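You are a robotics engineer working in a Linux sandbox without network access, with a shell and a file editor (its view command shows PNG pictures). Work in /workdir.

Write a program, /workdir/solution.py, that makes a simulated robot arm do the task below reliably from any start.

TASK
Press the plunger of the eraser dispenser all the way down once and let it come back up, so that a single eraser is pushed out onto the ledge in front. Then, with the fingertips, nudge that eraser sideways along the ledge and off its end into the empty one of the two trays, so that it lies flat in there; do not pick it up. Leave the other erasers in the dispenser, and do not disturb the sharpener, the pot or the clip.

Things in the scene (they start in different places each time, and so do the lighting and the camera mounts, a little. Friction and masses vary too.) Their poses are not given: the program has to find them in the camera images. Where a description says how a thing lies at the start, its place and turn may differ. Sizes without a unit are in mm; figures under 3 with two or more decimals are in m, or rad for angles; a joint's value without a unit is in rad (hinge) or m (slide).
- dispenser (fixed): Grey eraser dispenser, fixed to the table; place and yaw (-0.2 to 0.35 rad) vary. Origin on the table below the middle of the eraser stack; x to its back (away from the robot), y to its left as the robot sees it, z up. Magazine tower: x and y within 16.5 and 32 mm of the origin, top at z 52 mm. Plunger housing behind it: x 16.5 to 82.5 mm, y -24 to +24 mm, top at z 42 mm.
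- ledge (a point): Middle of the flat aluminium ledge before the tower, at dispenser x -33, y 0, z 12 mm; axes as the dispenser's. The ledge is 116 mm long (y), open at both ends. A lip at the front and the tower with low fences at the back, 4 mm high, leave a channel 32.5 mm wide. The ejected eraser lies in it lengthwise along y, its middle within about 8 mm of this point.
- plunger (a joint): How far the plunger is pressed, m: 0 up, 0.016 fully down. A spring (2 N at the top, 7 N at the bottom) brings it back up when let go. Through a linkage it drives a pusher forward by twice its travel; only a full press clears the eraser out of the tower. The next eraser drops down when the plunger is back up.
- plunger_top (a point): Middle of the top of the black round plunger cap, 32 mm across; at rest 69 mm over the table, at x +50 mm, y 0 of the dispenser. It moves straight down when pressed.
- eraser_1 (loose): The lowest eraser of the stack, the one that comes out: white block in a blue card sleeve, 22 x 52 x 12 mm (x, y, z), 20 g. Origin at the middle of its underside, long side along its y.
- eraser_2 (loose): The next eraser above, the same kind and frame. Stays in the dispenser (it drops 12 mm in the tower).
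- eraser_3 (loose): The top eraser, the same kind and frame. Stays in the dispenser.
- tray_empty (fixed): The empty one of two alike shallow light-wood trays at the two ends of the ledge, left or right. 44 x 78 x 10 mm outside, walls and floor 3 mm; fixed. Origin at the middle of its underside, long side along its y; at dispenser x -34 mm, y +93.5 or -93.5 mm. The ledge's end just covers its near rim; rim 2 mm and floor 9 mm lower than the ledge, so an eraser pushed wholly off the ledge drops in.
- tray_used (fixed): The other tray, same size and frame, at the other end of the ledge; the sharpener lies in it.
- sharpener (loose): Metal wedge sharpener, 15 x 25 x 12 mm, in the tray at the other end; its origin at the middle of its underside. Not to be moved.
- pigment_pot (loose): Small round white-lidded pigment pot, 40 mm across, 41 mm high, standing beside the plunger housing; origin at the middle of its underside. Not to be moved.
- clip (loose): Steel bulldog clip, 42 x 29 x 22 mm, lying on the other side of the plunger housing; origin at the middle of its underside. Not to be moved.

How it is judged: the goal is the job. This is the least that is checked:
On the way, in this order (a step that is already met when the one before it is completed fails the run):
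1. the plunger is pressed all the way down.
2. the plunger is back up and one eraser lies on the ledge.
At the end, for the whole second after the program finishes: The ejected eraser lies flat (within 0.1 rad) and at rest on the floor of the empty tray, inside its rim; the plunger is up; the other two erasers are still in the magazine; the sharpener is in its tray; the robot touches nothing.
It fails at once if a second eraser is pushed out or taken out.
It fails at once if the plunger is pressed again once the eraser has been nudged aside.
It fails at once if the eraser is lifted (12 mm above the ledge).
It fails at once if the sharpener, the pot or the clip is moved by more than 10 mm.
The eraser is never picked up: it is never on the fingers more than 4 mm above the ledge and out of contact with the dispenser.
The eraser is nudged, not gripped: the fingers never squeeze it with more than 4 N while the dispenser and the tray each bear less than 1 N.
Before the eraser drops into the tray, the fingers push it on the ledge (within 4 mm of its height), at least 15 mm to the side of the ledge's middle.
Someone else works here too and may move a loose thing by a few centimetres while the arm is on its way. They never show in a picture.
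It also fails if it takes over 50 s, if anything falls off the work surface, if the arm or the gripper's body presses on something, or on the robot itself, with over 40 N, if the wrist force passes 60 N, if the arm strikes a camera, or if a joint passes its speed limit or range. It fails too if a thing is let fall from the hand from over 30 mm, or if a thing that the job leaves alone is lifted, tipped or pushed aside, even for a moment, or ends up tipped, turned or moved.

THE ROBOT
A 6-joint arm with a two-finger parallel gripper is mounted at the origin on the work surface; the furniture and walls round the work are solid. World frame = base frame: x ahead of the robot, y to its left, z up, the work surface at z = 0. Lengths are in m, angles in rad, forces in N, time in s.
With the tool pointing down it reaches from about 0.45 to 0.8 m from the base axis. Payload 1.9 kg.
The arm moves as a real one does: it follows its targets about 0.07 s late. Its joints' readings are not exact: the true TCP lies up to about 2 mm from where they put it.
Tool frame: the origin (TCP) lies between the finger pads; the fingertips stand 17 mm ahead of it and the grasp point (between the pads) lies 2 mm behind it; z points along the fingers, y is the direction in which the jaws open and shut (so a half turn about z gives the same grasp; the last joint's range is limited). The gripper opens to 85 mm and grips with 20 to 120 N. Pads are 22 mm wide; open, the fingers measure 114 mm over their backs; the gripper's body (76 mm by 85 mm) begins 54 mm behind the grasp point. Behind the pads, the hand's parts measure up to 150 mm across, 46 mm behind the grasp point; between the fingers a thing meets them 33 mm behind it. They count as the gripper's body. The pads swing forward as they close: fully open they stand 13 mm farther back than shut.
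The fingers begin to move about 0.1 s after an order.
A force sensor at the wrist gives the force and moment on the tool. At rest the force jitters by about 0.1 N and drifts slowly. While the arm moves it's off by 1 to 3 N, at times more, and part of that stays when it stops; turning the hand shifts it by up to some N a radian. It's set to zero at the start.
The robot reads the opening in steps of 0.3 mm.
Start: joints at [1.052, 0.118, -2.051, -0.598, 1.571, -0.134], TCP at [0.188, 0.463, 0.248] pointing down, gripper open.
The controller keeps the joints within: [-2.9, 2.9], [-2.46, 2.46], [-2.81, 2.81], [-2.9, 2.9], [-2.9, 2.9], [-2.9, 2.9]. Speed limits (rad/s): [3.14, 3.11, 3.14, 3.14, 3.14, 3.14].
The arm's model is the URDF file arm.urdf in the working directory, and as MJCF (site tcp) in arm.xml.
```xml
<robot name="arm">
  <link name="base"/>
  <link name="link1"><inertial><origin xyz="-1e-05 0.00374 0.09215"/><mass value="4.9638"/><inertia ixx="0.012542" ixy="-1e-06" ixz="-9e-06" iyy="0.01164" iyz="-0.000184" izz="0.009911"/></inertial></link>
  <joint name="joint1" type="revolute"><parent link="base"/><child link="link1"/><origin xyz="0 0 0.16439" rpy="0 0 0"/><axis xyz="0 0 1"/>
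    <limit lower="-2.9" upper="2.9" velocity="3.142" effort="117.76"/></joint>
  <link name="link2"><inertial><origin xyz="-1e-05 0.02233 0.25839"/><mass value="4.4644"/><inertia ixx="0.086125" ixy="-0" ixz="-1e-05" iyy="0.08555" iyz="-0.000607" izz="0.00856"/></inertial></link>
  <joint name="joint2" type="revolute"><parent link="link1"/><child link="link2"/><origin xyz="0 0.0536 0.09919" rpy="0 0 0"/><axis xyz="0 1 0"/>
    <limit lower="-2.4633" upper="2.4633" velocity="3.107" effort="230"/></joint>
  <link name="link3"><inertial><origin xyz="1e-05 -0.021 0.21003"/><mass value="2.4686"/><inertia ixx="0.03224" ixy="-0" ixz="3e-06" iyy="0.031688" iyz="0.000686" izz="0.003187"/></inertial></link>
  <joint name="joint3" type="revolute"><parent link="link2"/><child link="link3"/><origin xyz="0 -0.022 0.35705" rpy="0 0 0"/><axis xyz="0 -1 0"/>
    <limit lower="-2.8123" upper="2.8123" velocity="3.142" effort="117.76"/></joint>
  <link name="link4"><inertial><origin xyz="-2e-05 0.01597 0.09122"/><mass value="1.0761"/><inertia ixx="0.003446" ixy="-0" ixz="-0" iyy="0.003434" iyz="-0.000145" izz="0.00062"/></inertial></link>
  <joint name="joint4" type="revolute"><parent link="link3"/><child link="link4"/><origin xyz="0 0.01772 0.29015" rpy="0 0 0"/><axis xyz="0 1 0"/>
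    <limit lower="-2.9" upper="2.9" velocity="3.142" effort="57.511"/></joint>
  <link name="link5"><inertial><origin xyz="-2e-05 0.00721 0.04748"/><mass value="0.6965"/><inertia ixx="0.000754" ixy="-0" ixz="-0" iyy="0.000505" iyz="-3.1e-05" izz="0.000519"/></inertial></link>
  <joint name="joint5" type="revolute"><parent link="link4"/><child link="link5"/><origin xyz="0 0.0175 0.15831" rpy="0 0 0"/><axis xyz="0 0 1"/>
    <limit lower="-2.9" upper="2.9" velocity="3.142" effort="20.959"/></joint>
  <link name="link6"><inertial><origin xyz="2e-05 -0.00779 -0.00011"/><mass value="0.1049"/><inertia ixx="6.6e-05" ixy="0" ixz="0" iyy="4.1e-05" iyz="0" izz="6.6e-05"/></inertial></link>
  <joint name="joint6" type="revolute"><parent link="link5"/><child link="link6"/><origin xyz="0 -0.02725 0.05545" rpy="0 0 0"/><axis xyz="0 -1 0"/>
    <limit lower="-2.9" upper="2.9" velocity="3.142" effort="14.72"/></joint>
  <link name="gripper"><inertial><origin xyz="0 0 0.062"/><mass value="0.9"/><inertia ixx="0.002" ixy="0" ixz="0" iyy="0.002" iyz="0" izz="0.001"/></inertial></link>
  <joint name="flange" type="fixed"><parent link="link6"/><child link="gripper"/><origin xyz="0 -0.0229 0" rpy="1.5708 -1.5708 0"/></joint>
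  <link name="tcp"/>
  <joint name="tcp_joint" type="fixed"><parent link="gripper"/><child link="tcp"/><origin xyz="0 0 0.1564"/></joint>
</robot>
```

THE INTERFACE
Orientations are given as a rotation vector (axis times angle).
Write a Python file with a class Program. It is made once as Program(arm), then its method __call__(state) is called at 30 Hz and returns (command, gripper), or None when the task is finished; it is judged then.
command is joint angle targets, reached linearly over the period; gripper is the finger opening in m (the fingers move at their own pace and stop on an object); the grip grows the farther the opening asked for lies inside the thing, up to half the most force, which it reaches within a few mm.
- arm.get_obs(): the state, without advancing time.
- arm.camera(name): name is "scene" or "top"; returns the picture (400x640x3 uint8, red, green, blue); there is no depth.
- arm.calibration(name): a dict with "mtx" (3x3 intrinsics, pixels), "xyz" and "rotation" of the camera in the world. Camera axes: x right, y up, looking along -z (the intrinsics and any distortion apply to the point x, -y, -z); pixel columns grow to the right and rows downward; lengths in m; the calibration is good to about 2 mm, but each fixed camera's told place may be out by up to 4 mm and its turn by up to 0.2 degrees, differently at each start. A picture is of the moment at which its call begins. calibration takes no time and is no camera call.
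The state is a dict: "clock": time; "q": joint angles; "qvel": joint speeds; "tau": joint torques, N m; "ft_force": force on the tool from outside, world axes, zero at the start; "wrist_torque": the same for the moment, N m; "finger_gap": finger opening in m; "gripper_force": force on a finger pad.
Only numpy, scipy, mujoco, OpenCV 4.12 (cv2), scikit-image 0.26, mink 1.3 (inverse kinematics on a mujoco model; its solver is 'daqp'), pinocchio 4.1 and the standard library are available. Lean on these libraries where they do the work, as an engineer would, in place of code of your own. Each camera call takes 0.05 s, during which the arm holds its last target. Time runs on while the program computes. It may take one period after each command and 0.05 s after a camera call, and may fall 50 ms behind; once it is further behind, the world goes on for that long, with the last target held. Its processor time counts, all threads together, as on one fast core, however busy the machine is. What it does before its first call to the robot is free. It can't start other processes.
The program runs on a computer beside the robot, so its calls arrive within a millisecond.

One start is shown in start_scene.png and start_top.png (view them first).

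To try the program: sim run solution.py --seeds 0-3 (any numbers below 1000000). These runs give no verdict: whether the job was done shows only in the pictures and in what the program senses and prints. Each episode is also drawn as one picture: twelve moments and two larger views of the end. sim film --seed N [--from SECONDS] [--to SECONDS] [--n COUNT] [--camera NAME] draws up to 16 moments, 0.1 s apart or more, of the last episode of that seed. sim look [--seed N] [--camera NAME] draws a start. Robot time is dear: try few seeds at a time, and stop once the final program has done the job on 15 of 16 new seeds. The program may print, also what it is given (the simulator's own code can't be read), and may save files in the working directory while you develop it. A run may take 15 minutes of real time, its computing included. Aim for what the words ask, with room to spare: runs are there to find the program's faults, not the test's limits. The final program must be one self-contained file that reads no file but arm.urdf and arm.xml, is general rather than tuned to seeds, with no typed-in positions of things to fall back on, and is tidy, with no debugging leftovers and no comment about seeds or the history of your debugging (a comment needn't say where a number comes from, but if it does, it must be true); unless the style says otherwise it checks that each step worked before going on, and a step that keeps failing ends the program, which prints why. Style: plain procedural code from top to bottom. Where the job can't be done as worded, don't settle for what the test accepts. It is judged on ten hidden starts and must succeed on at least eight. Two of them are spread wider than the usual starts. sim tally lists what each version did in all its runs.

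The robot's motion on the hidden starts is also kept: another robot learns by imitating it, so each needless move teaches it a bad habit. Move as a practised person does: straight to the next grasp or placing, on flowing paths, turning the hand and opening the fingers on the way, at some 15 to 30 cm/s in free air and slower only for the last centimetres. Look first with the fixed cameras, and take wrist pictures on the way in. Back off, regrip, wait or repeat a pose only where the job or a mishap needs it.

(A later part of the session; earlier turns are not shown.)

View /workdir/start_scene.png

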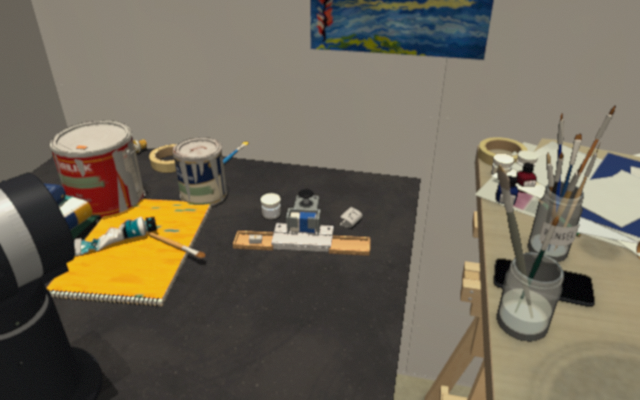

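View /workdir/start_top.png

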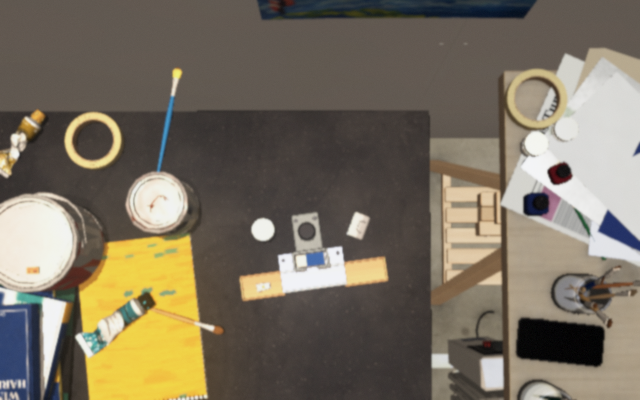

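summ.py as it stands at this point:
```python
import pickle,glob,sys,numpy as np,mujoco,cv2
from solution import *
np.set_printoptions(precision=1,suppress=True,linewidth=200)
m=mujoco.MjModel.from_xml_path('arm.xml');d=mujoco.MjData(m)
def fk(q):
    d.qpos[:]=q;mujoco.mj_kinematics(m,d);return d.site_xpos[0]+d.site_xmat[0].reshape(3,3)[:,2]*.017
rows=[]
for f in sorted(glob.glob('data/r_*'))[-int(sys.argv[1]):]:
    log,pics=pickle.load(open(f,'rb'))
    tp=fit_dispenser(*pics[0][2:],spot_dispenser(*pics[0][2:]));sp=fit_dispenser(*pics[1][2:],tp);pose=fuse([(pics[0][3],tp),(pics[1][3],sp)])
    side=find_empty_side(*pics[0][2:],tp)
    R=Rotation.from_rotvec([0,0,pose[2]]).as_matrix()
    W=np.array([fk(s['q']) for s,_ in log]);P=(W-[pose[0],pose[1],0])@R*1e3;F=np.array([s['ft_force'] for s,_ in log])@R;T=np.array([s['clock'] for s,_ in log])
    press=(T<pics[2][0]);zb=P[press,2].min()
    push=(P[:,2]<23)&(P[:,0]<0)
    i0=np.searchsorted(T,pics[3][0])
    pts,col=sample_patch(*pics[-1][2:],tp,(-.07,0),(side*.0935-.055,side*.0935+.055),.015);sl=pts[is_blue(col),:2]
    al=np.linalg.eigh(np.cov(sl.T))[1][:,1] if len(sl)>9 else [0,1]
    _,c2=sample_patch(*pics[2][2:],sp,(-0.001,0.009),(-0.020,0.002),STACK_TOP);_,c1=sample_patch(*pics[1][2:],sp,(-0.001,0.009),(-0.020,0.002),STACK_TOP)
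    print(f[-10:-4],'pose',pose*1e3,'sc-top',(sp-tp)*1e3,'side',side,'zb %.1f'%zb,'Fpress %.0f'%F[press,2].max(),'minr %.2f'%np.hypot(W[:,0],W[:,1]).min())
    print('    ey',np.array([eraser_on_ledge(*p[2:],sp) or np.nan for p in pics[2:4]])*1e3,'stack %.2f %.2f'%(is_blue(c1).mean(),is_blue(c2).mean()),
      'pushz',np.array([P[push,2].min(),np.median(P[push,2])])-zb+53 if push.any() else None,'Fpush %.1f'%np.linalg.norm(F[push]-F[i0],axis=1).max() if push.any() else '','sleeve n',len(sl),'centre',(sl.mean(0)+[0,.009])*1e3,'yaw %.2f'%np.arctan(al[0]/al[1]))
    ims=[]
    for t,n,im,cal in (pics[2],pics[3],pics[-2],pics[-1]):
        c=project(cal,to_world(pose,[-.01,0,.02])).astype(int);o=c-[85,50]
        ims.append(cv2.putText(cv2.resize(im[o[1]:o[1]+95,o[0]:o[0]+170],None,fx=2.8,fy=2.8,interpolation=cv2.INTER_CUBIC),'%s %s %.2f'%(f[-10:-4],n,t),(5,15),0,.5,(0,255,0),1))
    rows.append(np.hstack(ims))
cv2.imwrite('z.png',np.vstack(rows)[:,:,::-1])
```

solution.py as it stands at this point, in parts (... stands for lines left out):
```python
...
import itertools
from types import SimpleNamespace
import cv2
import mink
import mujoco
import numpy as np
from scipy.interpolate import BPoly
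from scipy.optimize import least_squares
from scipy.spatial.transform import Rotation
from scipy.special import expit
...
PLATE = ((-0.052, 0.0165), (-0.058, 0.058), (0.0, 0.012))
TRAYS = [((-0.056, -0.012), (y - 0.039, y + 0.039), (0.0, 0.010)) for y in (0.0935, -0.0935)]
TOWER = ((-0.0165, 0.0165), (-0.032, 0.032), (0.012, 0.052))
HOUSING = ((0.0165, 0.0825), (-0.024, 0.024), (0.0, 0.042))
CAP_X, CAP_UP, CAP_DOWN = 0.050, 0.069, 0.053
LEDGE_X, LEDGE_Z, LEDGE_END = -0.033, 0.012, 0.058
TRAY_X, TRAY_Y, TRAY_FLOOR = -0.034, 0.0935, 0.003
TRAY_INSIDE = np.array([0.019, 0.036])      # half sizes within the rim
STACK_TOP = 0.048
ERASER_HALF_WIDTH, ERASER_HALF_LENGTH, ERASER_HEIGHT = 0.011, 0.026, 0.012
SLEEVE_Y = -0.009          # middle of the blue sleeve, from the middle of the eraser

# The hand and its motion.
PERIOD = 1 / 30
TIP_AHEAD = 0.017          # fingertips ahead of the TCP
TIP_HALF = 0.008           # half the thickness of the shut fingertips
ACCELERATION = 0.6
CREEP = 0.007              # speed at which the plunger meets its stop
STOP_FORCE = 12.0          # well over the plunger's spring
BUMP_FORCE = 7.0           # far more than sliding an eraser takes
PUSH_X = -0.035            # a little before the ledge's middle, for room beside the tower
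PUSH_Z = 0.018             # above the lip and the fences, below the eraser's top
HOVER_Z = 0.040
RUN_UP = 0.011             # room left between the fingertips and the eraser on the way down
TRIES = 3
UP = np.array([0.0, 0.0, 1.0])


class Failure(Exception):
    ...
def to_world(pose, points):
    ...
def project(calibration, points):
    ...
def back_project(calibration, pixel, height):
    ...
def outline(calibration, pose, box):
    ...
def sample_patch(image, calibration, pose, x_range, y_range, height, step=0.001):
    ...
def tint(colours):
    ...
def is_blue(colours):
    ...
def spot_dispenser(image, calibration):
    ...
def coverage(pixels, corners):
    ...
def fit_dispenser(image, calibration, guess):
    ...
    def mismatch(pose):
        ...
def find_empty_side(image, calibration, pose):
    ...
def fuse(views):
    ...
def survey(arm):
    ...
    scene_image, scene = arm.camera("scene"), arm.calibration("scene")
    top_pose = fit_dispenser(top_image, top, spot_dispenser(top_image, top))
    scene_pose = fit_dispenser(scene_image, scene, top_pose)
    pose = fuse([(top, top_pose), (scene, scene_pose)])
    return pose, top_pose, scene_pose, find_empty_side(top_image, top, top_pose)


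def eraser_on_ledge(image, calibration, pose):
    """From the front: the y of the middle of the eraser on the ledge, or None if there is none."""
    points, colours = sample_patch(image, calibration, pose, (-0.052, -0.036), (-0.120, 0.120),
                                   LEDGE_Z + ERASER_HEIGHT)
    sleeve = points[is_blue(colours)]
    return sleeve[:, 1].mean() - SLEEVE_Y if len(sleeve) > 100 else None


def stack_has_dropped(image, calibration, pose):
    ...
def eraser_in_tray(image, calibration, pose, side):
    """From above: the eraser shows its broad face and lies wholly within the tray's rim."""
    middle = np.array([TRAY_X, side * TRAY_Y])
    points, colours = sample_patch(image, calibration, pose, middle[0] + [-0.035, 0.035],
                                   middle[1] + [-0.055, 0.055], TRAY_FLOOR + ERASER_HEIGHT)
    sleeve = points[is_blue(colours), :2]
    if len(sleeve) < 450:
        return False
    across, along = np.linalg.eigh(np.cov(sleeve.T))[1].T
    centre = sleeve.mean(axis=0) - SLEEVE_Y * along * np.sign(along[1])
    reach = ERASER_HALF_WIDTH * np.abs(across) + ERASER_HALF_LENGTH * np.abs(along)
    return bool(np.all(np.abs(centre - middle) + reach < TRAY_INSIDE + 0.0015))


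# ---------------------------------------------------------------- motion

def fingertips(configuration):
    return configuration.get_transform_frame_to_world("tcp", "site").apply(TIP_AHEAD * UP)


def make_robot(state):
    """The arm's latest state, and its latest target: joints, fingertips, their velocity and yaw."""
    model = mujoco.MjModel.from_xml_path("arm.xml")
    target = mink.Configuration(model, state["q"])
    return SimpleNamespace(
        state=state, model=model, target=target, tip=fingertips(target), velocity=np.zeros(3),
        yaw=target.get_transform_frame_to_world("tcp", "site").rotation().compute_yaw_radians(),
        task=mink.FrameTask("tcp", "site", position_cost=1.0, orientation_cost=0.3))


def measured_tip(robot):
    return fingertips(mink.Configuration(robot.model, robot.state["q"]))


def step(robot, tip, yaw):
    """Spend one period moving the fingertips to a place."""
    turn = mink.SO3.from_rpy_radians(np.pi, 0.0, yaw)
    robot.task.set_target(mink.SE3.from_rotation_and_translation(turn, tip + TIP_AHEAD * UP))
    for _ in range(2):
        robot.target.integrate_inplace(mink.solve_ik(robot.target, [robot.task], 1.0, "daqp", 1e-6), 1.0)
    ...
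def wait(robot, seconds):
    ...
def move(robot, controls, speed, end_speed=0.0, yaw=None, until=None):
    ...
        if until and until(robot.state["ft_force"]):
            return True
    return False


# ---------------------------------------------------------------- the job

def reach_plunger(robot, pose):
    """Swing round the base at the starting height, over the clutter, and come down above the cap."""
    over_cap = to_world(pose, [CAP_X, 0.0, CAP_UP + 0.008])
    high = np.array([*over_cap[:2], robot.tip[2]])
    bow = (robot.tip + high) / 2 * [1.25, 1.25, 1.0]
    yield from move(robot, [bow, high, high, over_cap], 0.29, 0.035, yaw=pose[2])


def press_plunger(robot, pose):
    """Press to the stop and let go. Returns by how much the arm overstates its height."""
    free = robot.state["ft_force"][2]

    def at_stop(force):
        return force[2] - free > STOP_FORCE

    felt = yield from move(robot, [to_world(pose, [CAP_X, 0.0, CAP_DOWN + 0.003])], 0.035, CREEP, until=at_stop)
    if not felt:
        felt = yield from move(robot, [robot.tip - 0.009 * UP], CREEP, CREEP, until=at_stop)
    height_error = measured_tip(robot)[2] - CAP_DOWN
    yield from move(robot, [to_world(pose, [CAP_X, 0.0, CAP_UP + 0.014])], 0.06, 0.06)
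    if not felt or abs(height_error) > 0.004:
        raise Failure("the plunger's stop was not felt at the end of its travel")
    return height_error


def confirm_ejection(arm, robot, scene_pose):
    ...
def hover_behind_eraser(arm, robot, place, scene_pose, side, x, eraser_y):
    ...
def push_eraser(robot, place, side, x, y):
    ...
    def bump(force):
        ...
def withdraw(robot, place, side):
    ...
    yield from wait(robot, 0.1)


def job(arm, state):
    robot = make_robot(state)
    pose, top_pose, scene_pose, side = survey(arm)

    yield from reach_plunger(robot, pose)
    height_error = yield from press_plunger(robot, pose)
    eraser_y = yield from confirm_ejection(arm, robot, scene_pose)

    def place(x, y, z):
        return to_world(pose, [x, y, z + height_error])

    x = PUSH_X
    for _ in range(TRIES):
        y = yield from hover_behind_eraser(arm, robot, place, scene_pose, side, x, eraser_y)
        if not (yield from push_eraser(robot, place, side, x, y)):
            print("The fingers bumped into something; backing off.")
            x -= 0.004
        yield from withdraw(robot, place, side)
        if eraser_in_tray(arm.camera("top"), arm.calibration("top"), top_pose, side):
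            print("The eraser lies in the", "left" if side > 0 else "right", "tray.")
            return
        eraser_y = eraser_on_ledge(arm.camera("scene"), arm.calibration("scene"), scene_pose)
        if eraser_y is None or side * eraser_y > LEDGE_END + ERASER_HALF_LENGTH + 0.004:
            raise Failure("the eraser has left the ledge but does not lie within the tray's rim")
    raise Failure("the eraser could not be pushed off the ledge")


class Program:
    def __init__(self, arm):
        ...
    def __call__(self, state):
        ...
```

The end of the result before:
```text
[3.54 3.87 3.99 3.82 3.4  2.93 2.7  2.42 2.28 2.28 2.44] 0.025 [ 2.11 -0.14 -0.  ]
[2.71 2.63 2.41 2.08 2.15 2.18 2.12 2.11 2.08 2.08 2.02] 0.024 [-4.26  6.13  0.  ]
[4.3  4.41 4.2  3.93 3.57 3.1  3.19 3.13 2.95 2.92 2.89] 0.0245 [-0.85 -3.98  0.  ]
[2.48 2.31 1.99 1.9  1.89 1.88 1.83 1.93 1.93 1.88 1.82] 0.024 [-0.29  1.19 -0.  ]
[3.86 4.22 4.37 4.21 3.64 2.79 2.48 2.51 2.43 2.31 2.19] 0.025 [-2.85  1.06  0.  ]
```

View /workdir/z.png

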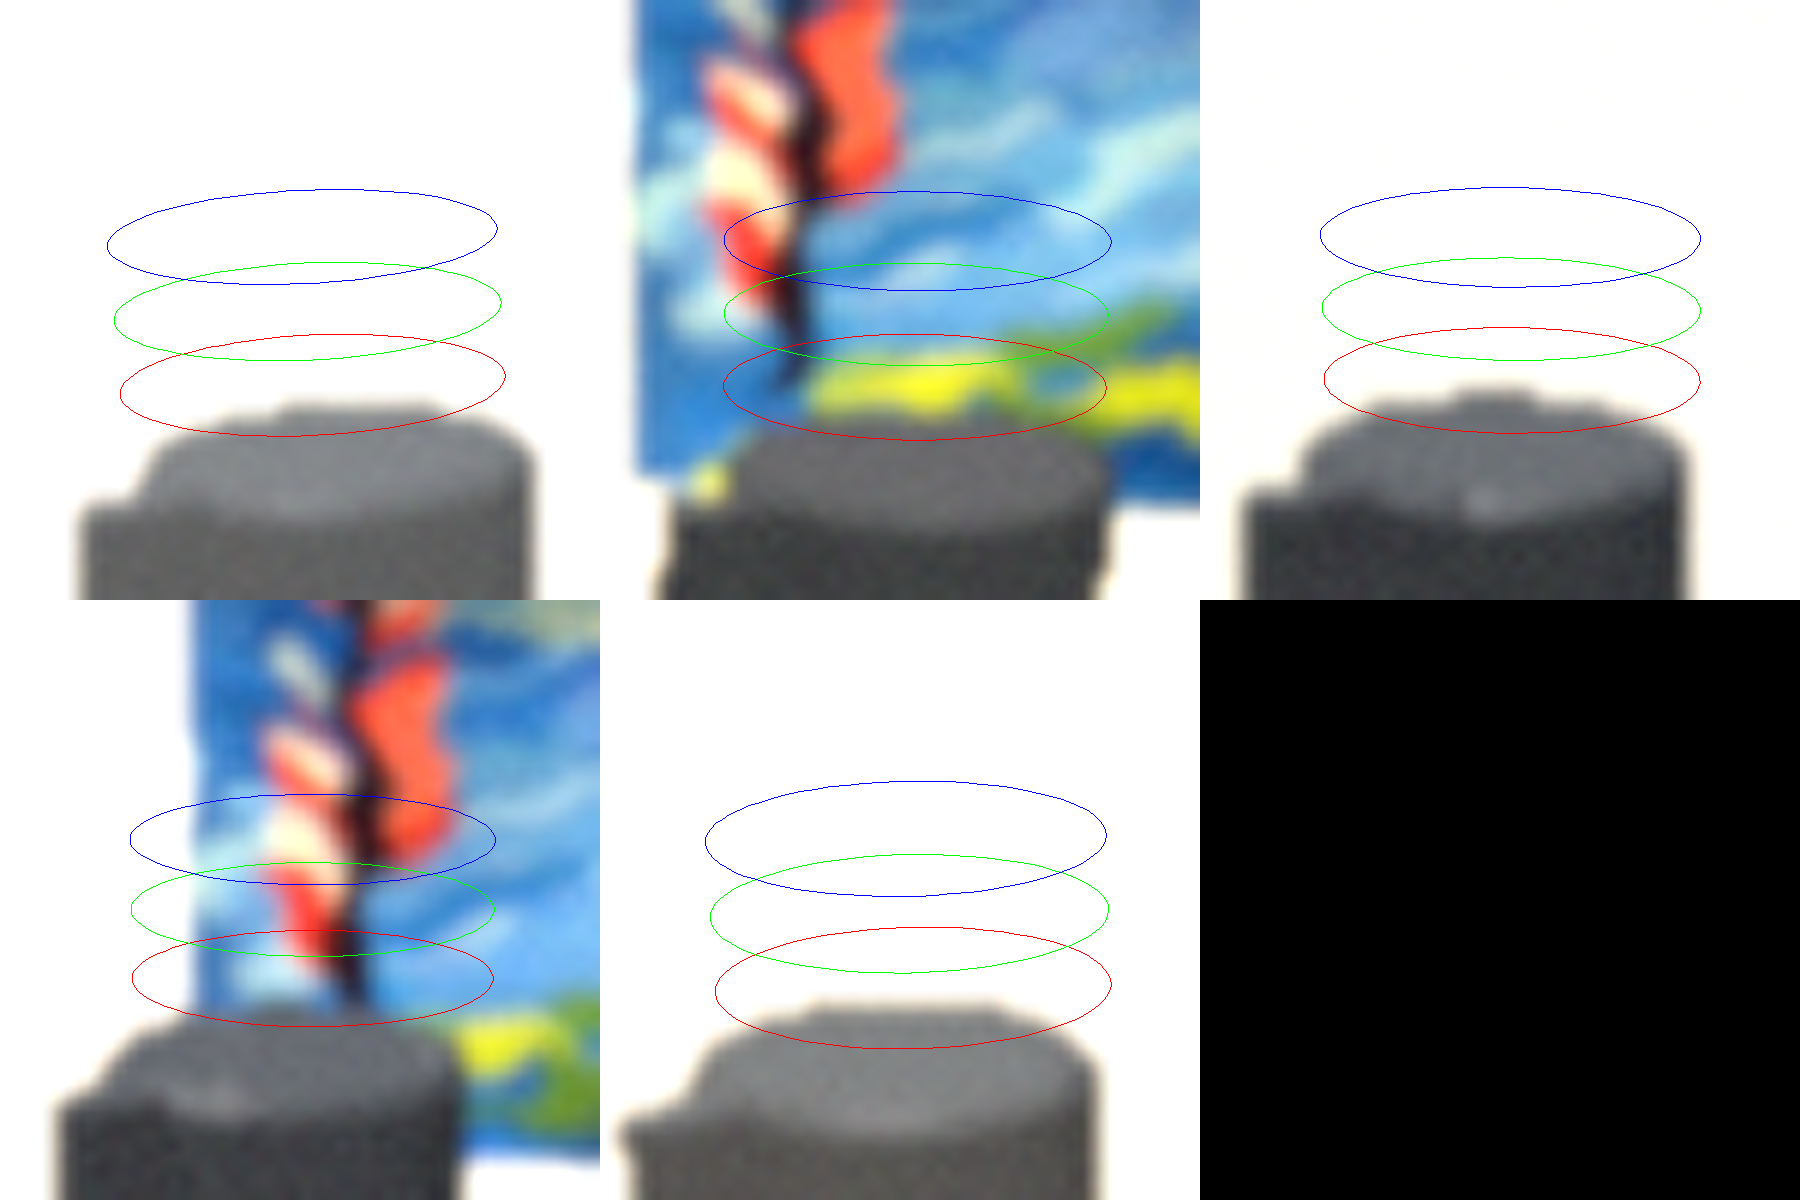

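```bash
cd /workdir; python - <<'E'
s=open('solution.py').read()
def rep(a,b):
    global s
    assert s.count(a)==1,a
    s=s.replace(a,b)
rep('''ACCELERATION = 0.6
''','''WRIST_BEHIND = 0.268       # the flat round top of the wrist, behind the TCP on the tool's axis
WRIST_RADIUS = 0.025
ACCELERATION = 0.6
''')
rep('''PUSH_X = -0.035            # a little before the ledge's middle, for room beside the tower
''','''PUSH_X = -0.0325           # behind the eraser's middle, yet clear of the tower
STEER = 0.08               # turn of the fingertips that heads the eraser away from the tray's back rim
''')
rep('''def eraser_on_ledge(''','''def camera_error(image, calibration, wrist):
    """From above: how far (x, y) the camera misplaces the wrist's top, a disc in a darker ring."""
    grey = image.mean(axis=2, dtype=np.float32)
    radius = WRIST_RADIUS * calibration["mtx"][0, 0] / (calibration["xyz"][2] - wrist[2])
    angles = np.linspace(0, 2 * np.pi, 72, endpoint=False)
    rays = np.column_stack([np.cos(angles), np.sin(angles)])
    shifts = np.array(list(itertools.product(range(-8, 9), repeat=2)))
    centre = project(calibration, wrist)
    for spacing in (1.0, 0.12):
        centres = centre + spacing * shifts
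        inner, outer = (cv2.remap(grey, np.float32(centres[:, None] + r * rays), None, cv2.INTER_LINEAR)
                        for r in (radius - 0.8, radius + 0.8))
        centre = centres[np.sqrt(np.maximum(inner - outer, 0)).mean(axis=1).argmax()]
    return (back_project(calibration, centre, wrist[2]) - wrist)[:2]


def eraser_on_ledge(''')
rep('''def fingertips(configuration):
    return configuration.get_transform_frame_to_world("tcp", "site").apply(TIP_AHEAD * UP)
''','''def tool_point(model, q, ahead=TIP_AHEAD):
    """A point on the tool's axis, by default the fingertips."""
    return mink.Configuration(model, q).get_transform_frame_to_world("tcp", "site").apply(ahead * UP)
''')
rep("tip=fingertips(target)",'tip=tool_point(model, state["q"])')
rep('''def measured_tip(robot):
    return fingertips(mink.Configuration(robot.model, robot.state["q"]))


''','')
s=s.replace("measured_tip(robot)",'tool_point(robot.model, robot.state["q"])')
rep("def reach_plunger(robot, pose):","def reach_plunger(robot, pose, side):")
rep("yaw=pose[2])","yaw=pose[2] + side * STEER)")
rep("reach_plunger(robot, pose)\n","reach_plunger(robot, pose, side)\n")
rep('''def press_plunger(robot, pose):
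    """Press to the stop and let go. Returns by how much the arm overstates its height."""''','''def press_plunger(arm, robot, pose):
    """Press to the stop and let go.

    Returns how the top camera misplaces the hand (x, y), and by how much the arm overstates its height.
    """''')
rep('''    if not felt:
        felt =''','''    wrist = tool_point(robot.model, robot.state["q"], -WRIST_BEHIND)
    sight_error = camera_error(arm.camera("top"), arm.calibration("top"), wrist)
    if not felt:
        felt =''')
rep("    return height_error\n","    return sight_error, height_error\n")
rep("    height_error = yield from press_plunger(robot, pose)\n","    sight_error, height_error = yield from press_plunger(arm, robot, pose)\n")
rep('''        return to_world(pose, [x, y, z + height_error])''','''        return to_world(top_pose, [x, y, z]) + [*-sight_error, height_error]''')
open('solution.py','w').write(s)

t=open('summ.py').read()
t=t.replace("    side=find","    wp=pics.pop(2);qq=[s for s,_ in log if s['clock']<=wp[0]+1e-6][-1]['q'];w=tool_point(m,qq,-WRIST_BEHIND);ce=camera_error(*wp[2:],w);print('camerr',ce*1e3,'vs fused',(tp[:2]-ce-pose[:2])*1e3);pose=tp-[*ce,0]\n    side=find")
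t=t.replace("    ims=[]\n","""    c=project(wp[3],w+[*ce,0]);o=c.astype(int)-33;v=cv2.resize(np.uint8(np.clip(wp[2][o[1]:o[1]+66,o[0]:o[0]+66]*2.,0,255)),(266,266),interpolation=cv2.INTER_CUBIC)
    for a in np.arange(0,6.28,.2618): cv2.circle(v,tuple(np.int32((project(wp[3],w+[*ce,0]+WRIST_RADIUS*np.array([np.cos(a),np.sin(a),0]))-o+.5)*266/66)),1,(0,255,0),-1)
    ims=[v]
""").replace("(pics[2],pics[3],pics[-2],pics[-1])","(pics[3],pics[-2],pics[-1])")
open('summ.py','w').write(t)
E
cat solution.py wrap.txt > dev.py; sim run dev.py --seeds 4-9 | grep -v drawn; python summ.py 6
```

View /workdir/z.png

```text
seed 4: ran (11.09 s, 0.06 s of it while the program computed)
  peaks (forces smoothed over 0.04 s; joint_speed as a share of its limit): {'wrist_N': 18.66, 'joint_speed': 0.24}
  printed:
    The eraser lies in the right tray.
    data/r_1799215463002.pkl
seed 5: ran (11.44 s, 0.11 s of it while the program computed)
  peaks (forces smoothed over 0.04 s; joint_speed as a share of its limit): {'wrist_N': 18.66, 'joint_speed': 0.21}
  printed:
    The eraser lies in the left tray.
    data/r_1799215465734.pkl
seed 6: ran (11.45 s, 0.08 s of it while the program computed)
  peaks (forces smoothed over 0.04 s; joint_speed as a share of its limit): {'wrist_N': 16.86, 'joint_speed': 0.23}
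  printed:
    The eraser lies in the left tray.
    data/r_1799215465511.pkl
seed 7: ran (11.4 s, 0.2 s of it while the program computed)
  peaks (forces smoothed over 0.04 s; joint_speed as a share of its limit): {'wrist_N': 18.29, 'joint_speed': 0.25}
  printed:
    The eraser lies in the left tray.
    data/r_1799215466630.pkl
seed 8: ran (11.31 s, 0.11 s of it while the program computed)
  peaks (forces smoothed over 0.04 s; joint_speed as a share of its limit): {'wrist_N': 17.45, 'joint_speed': 0.24}
  printed:
    The eraser lies in the right tray.
    data/r_1799215493807.pkl
seed 9: ran (11.4 s, 0.07 s of it while the program computed)
  peaks (forces smoothed over 0.04 s; joint_speed as a share of its limit): {'wrist_N': 17.97, 'joint_speed': 0.24}
  printed:
    The eraser lies in the right tray.
    data/r_1799215495648.pkl
6 run
camerr [-3.9  1.1] vs fused [ 3.2 -1.2]
463002 pose [ 496.8 -222.7 -159.3] sc-top [ 2.7  0.6 -1.6] side -1 zb 53.5 Fpress 16 minr 0.42
    ey [-1.4 -1.3] stack 1.00 0.00 pushz [17.5 18.8] Fpush 2.5 sleeve n 520 centre [-32.7 -87.3] yaw 0.08
camerr [ 0.5 -0.9] vs fused [-1.7 -0.8]
465511 pose [ 496.  -329.9    9.1] sc-top [5.  3.9 4.3] side 1 zb 53.6 Fpress 15 minr 0.40
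    ey [0.3 0.4] stack 1.00 0.00 pushz [16.9 18.7] Fpush 1.5 sleeve n 530 centre [-30.7  90.8] yaw -0.09
camerr [-1.8  0. ] vs fused [ 1.3 -0.8]
465734 pose [ 601.2 -254.7  -44.3] sc-top [ 2.5  1.9 11.9] side 1 zb 53.6 Fpress 15 minr 0.45
    ey [ 0.  -0.2] stack 1.00 0.00 pushz [16.8 18.6] Fpush 2.3 sleeve n 490 centre [-30.6  88.9] yaw -0.06
camerr [0.2 0.6] vs fused [ 1.1 -0.5]
466630 pose [ 454.9 -290.3  -73.9] sc-top [-5.  -0.8 -0.5] side 1 zb 53.5 Fpress 16 minr 0.39
    ey [-0.5 -0.7] stack 1.00 0.00 pushz [17.5 18.6] Fpush 1.5 sleeve n 511 centre [-30.1  90.7] yaw -0.09
camerr [-0.9 -0.7] vs fused [-0.8  0.1]
493807 pose [ 497.5 -279.8  232.1] sc-top [7.3 2.1 6.2] side -1 zb 53.6 Fpress 15 minr 0.41
    ey [1.1 1.1] stack 1.00 0.00 pushz [17.7 18.8] Fpush 2.3 sleeve n 510 centre [-32.5 -88.3] yaw 0.10
camerr [4.9 1.9] vs fused [-3.7 -2.6]
495648 pose [ 493.3 -319.   224.9] sc-top [-4.5  0.9 -4.4] side -1 zb 53.6 Fpress 16 minr 0.40
    ey [0.9 0.9] stack 1.00 0.00 pushz [17.7 18.8] Fpush 1.9 sleeve n 523 centre [-33.1 -87.4] yaw 0.07
```

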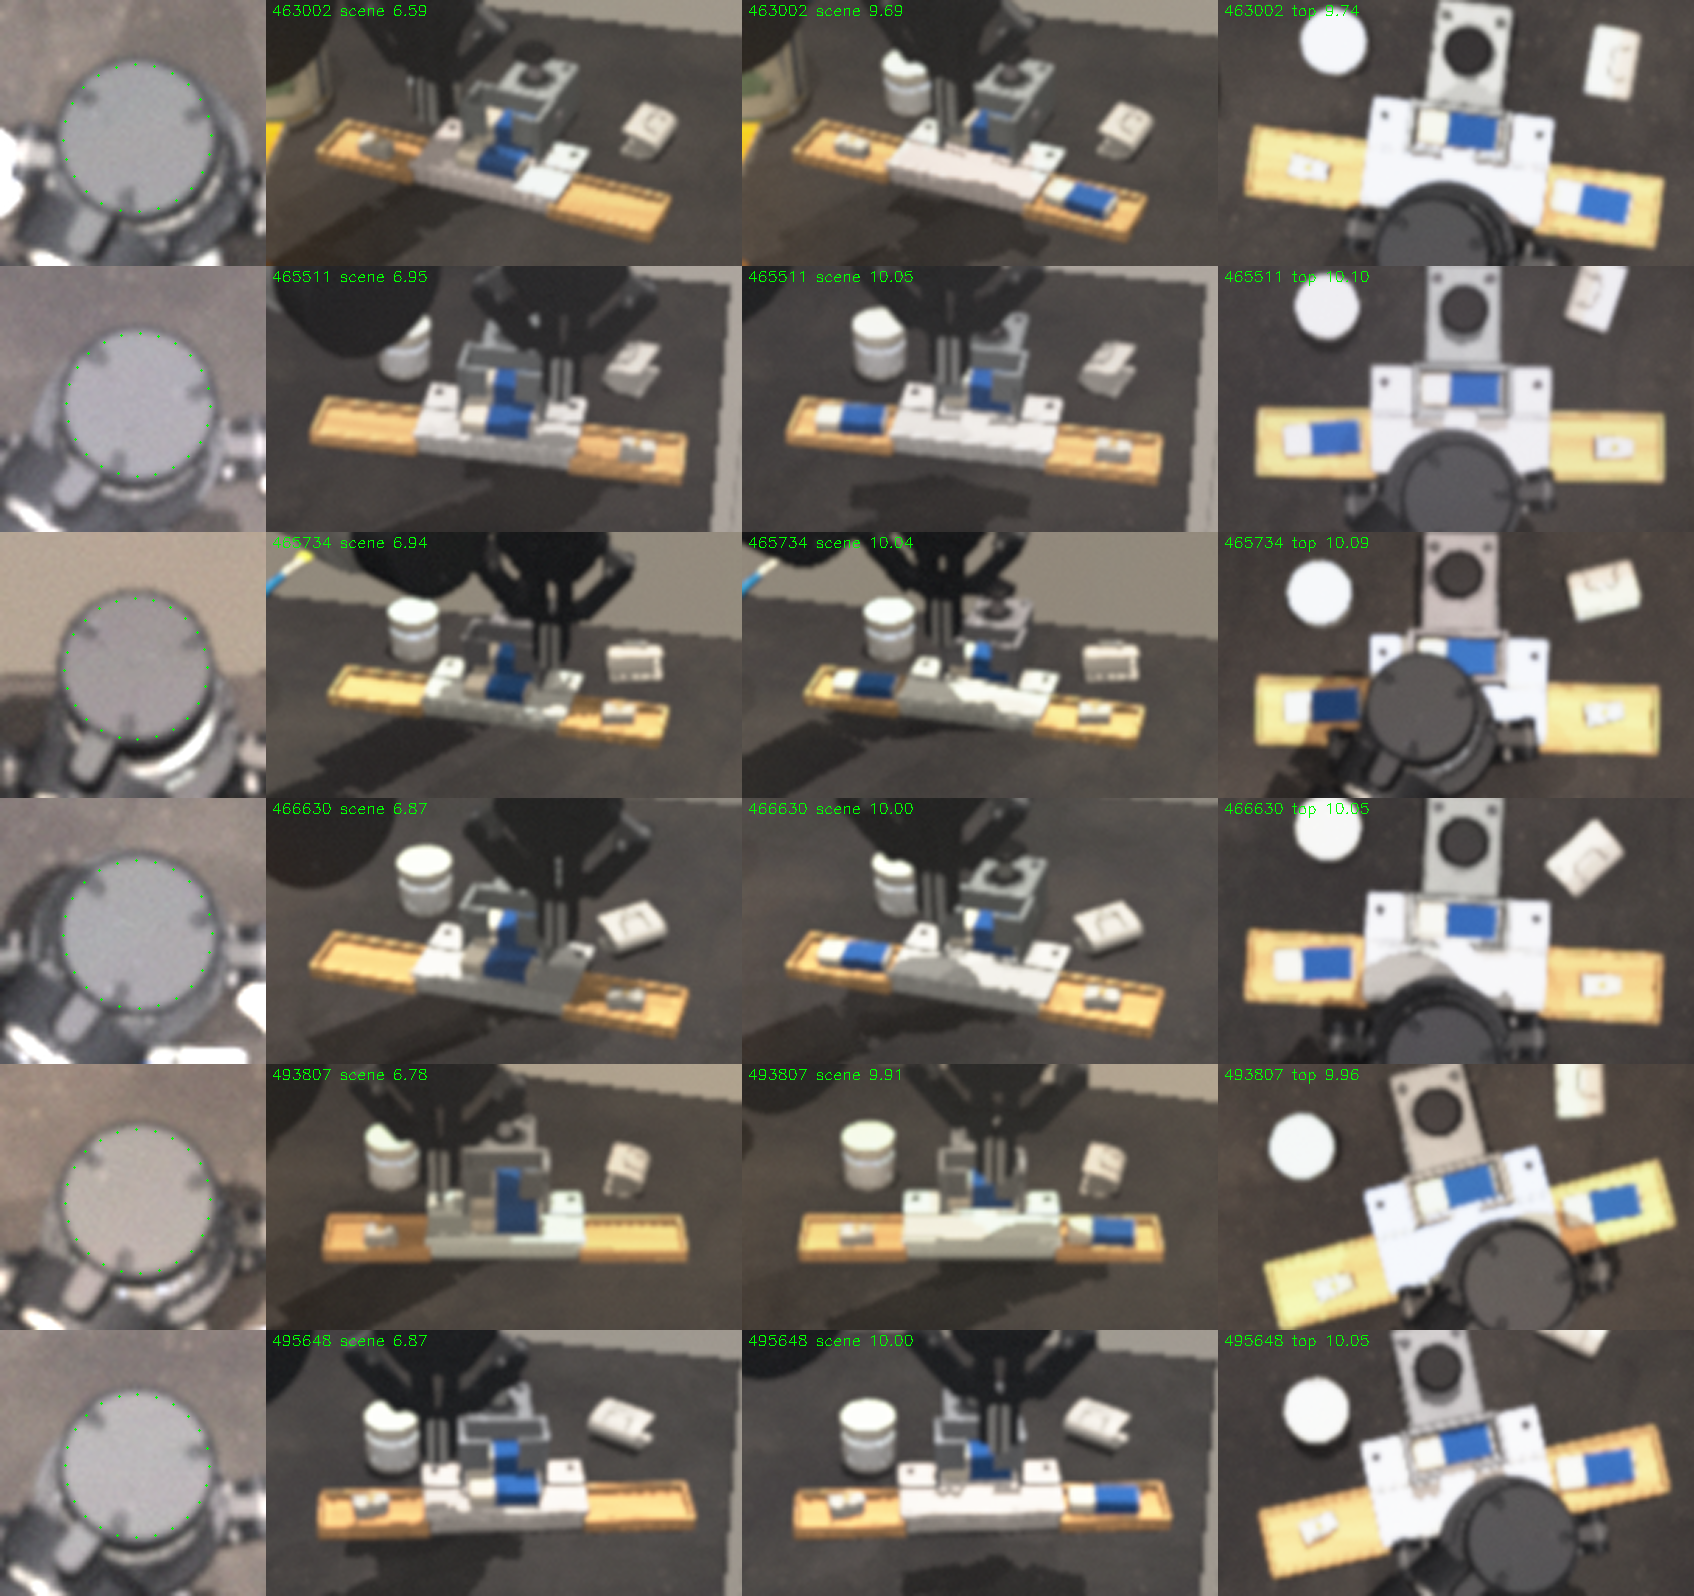

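```bash
cd /workdir; python - <<'E'
s=open('solution.py').read()
def rep(a,b):
    global s
    assert s.count(a)==1,a
    s=s.replace(a,b)
rep("len(sleeve) < 450","len(sleeve) < 380")
rep("# behind the eraser's middle, yet clear of the tower","# the pads span the eraser's middle, yet clear the tower")
rep("[1.25, 1.25, 1.0]","[1.6, 1.6, 1.0]")
open('solution.py','w').write(s)
import numpy as np
from scipy.interpolate import BPoly
for k in (1.25,1.45,1.6):
  for cap in ([.5,-.29],[.65,-.25],[.55,-.17],[.48,-.36]):
    p=np.array([.188,.463,.244]);h=np.array([*cap,.244]);c=BPoly(np.array([p,(p+h)/2*[k,k,1],h,h,[*cap,.077]])[:,None],[0,1])(np.linspace(0,1,400))
    big=np.hypot(c[:,0]-.48,c[:,1]-.185)<.17;sm=np.hypot(c[:,0]-.543,c[:,1]+.012)<.13
    print(k,cap,'minr %.3f len %.2f'%(np.hypot(c[:,0],c[:,1]).min(),np.linalg.norm(np.diff(c,axis=0),axis=1).sum()),c[big,2].min() if big.any() else 0,c[sm,2].min() if sm.any() else 0)
E
for s in $(seq 100 129); do sim look --seed $s --camera top >/dev/null; done
cat > tl.py <<'E'
import pickle,glob,cv2,numpy as np
from solution import *
cal=pickle.load(open(sorted(glob.glob('data/g_*'))[0],'rb'))['top'][1]
ims=[]
for i in range(2,44):
    im=cv2.imread('pics/look_%d.png'%i)[:,:,::-1].copy()
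    p=fit_dispenser(im,cal,spot_dispenser(im,cal));side=find_empty_side(im,cal,p)
    mt=[]
    for s in(1,-1):
        _,c=sample_patch(im,cal,p,(TRAY_X-.016,TRAY_X+.016),(s*TRAY_Y-.031,s*TRAY_Y+.031),.01);mt.append((np.mean(tint(c)<.5*np.median(tint(c))),np.median(tint(c))))
    _,_,st,ce=cv2.connectedComponentsWithStats(np.uint8(is_blue(im)));u=project(cal,to_world(p,[0,-.009,.048]));k=np.linalg.norm(ce-u,axis=1).argmin()
    pts,c=sample_patch(im,cal,p,(-0.054,-0.013),(-0.130,0.131),LEDGE_Z,step=.005);sc=np.mean((c[:,0]>100)&((tint(c)>.1)==(abs(pts[:,1])>LEDGE_END)))
    print(i,p.round(3),side,np.round(mt,2).ravel(),st[k,4],round(sc,2))
    for b in(*TRAYS,PLATE): cv2.polylines(im,[cv2.convexHull(np.int32(outline(cal,p,b).round()))],True,(0,255,0))
    cv2.circle(im,tuple(np.int32(project(cal,to_world(p,[TRAY_X,side*TRAY_Y,0])))),3,(255,0,0),-1)
    ims.append(im[90:320,180:440])
cv2.imwrite('z.png',np.vstack([np.hstack(ims[i:i+7]) for i in range(0,42,7)])[:,:,::-1])
E
python tl.py
```

View /workdir/z.png

```text
1.25 [0.5, -0.29] minr 0.388 len 0.93 0.24228588572292595 0.23708304566035182
1.25 [0.65, -0.25] minr 0.448 len 0.96 0.24139563806565986 0.23118548814082152
1.25 [0.55, -0.17] minr 0.434 len 0.84 0.23875117594248046 0.2011354519931216
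1.25 [0.48, -0.36] minr 0.367 len 0.98 0.24316814362452582 0
1.45 [0.5, -0.29] minr 0.417 len 0.94 0.24193827160493833 0.23504573788438154
1.45 [0.65, -0.25] minr 0.474 len 0.98 0.24146873839818697 0.23190220362899064
1.45 [0.55, -0.17] minr 0.465 len 0.86 0.23823314972392168 0.19929537302999498
1.45 [0.48, -0.36] minr 0.394 len 0.99 0.24284756550344744 0.2401967779607325
1.6 [0.5, -0.29] minr 0.438 len 0.95 0.24167882888753617 0.23407593059150278
1.6 [0.65, -0.25] minr 0.488 len 0.99 0.24161031182794876 0.23258842580934802
1.6 [0.55, -0.17] minr 0.486 len 0.87 0.23809786279857945 0.1986690480396816
1.6 [0.48, -0.36] minr 0.414 len 1.00 0.24272252350626378 0.23923349250132386
2 [ 0.495 -0.32  -0.026] 1 [0.   0.17 0.16 0.17] 187 0.95
3 [ 0.458 -0.264 -0.07 ] 1 [0.   0.23 0.17 0.22] 197 0.96
4 [ 0.482 -0.27   0.248] -1 [0.16 0.15 0.   0.15] 197 0.96
5 [ 0.486 -0.331  0.203] -1 [0.16 0.18 0.   0.19] 201 0.95
6 [ 0.549 -0.253 -0.103] 1 [0.   0.21 0.14 0.21] 179 0.97
7 [ 0.421 -0.277 -0.207] 1 [0.   0.2  0.16 0.2 ] 199 0.93
8 [ 0.519 -0.239 -0.141] 1 [0.   0.22 0.17 0.21] 194 0.97
9 [ 0.624 -0.247 -0.05 ] -1 [0.16 0.21 0.   0.21] 194 0.97
10 [ 0.476 -0.243  0.286] -1 [0.17 0.22 0.   0.22] 200 0.96
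11 [ 0.497 -0.252 -0.181] 1 [0.   0.2  0.17 0.18] 205 0.96
12 [ 0.558 -0.312 -0.019] -1 [0.17 0.22 0.   0.22] 211 0.96
13 [ 0.557 -0.263  0.009] 1 [0.   0.26 0.15 0.26] 186 0.97
14 [ 0.566 -0.219 -0.196] -1 [0.16 0.24 0.   0.24] 191 0.97
15 [ 0.521 -0.279  0.092] -1 [0.15 0.18 0.   0.19] 195 0.97
16 [ 0.389 -0.361 -0.022] -1 [0.15 0.19 0.   0.2 ] 200 0.96
17 [ 0.567 -0.277  0.258] -1 [0.15 0.14 0.   0.15] 209 0.97
18 [ 0.444 -0.322 -0.134] 1 [0.   0.18 0.14 0.18] 199 0.94
19 [ 0.495 -0.319  0.096] 1 [0.   0.17 0.15 0.16] 200 0.97
20 [ 0.488 -0.277  0.023] 1 [0.   0.25 0.17 0.24] 200 0.97
21 [ 0.434 -0.239  0.209] -1 [0.16 0.19 0.   0.2 ] 195 0.93
22 [ 0.458 -0.326 -0.044] 1 [0.   0.21 0.16 0.21] 202 0.97
23 [ 0.407 -0.332 -0.045] 1 [0.   0.17 0.15 0.18] 184 0.95
24 [ 0.49  -0.208  0.038] -1 [0.14 0.3  0.   0.27] 195 0.94
25 [ 0.438 -0.232  0.169] -1 [0.15 0.27 0.   0.27] 175 0.98
26 [ 0.554 -0.286 -0.188] 1 [0.   0.25 0.16 0.25] 202 0.97
27 [ 0.401 -0.312  0.097] 1 [0.   0.2  0.16 0.2 ] 187 0.97
28 [ 0.427 -0.266  0.164] 1 [0.   0.17 0.17 0.16] 195 0.96
29 [ 0.435 -0.31   0.239] -1 [0.17 0.16 0.   0.17] 185 0.96
30 [ 0.579 -0.23   0.282] 1 [0.   0.17 0.17 0.17] 204 0.95
31 [ 0.456 -0.235 -0.04 ] -1 [0.17 0.23 0.   0.23] 171 0.97
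32 [ 0.571 -0.227 -0.11 ] -1 [0.15 0.25 0.   0.25] 197 0.95
33 [ 0.575 -0.265 -0.106] -1 [0.16 0.18 0.   0.18] 211 0.97
34 [ 0.597 -0.269  0.155] 1 [0.   0.14 0.17 0.14] 210 0.95
35 [ 0.436 -0.202  0.112] -1 [0.15 0.21 0.   0.21] 182 0.97
36 [ 0.441 -0.214 -0.072] -1 [0.15 0.21 0.   0.22] 172 0.96
37 [ 0.483 -0.236 -0.128] -1 [0.15 0.27 0.   0.23] 194 0.94
38 [ 0.45  -0.336  0.212] 1 [0.   0.2  0.14 0.19] 193 0.97
39 [ 0.487 -0.3   -0.132] 1 [0.   0.21 0.16 0.2 ] 175 0.97
40 [ 0.458 -0.222  0.343] -1 [0.16 0.21 0.   0.22] 197 0.97
41 [ 0.457 -0.276  0.289] 1 [0.   0.24 0.15 0.23] 181 0.98
42 [ 0.451 -0.229  0.032] -1 [0.19 0.25 0.   0.26] 182 0.96
43 [ 0.441 -0.263  0.253] -1 [0.16 0.25 0.   0.25] 197 0.97
```

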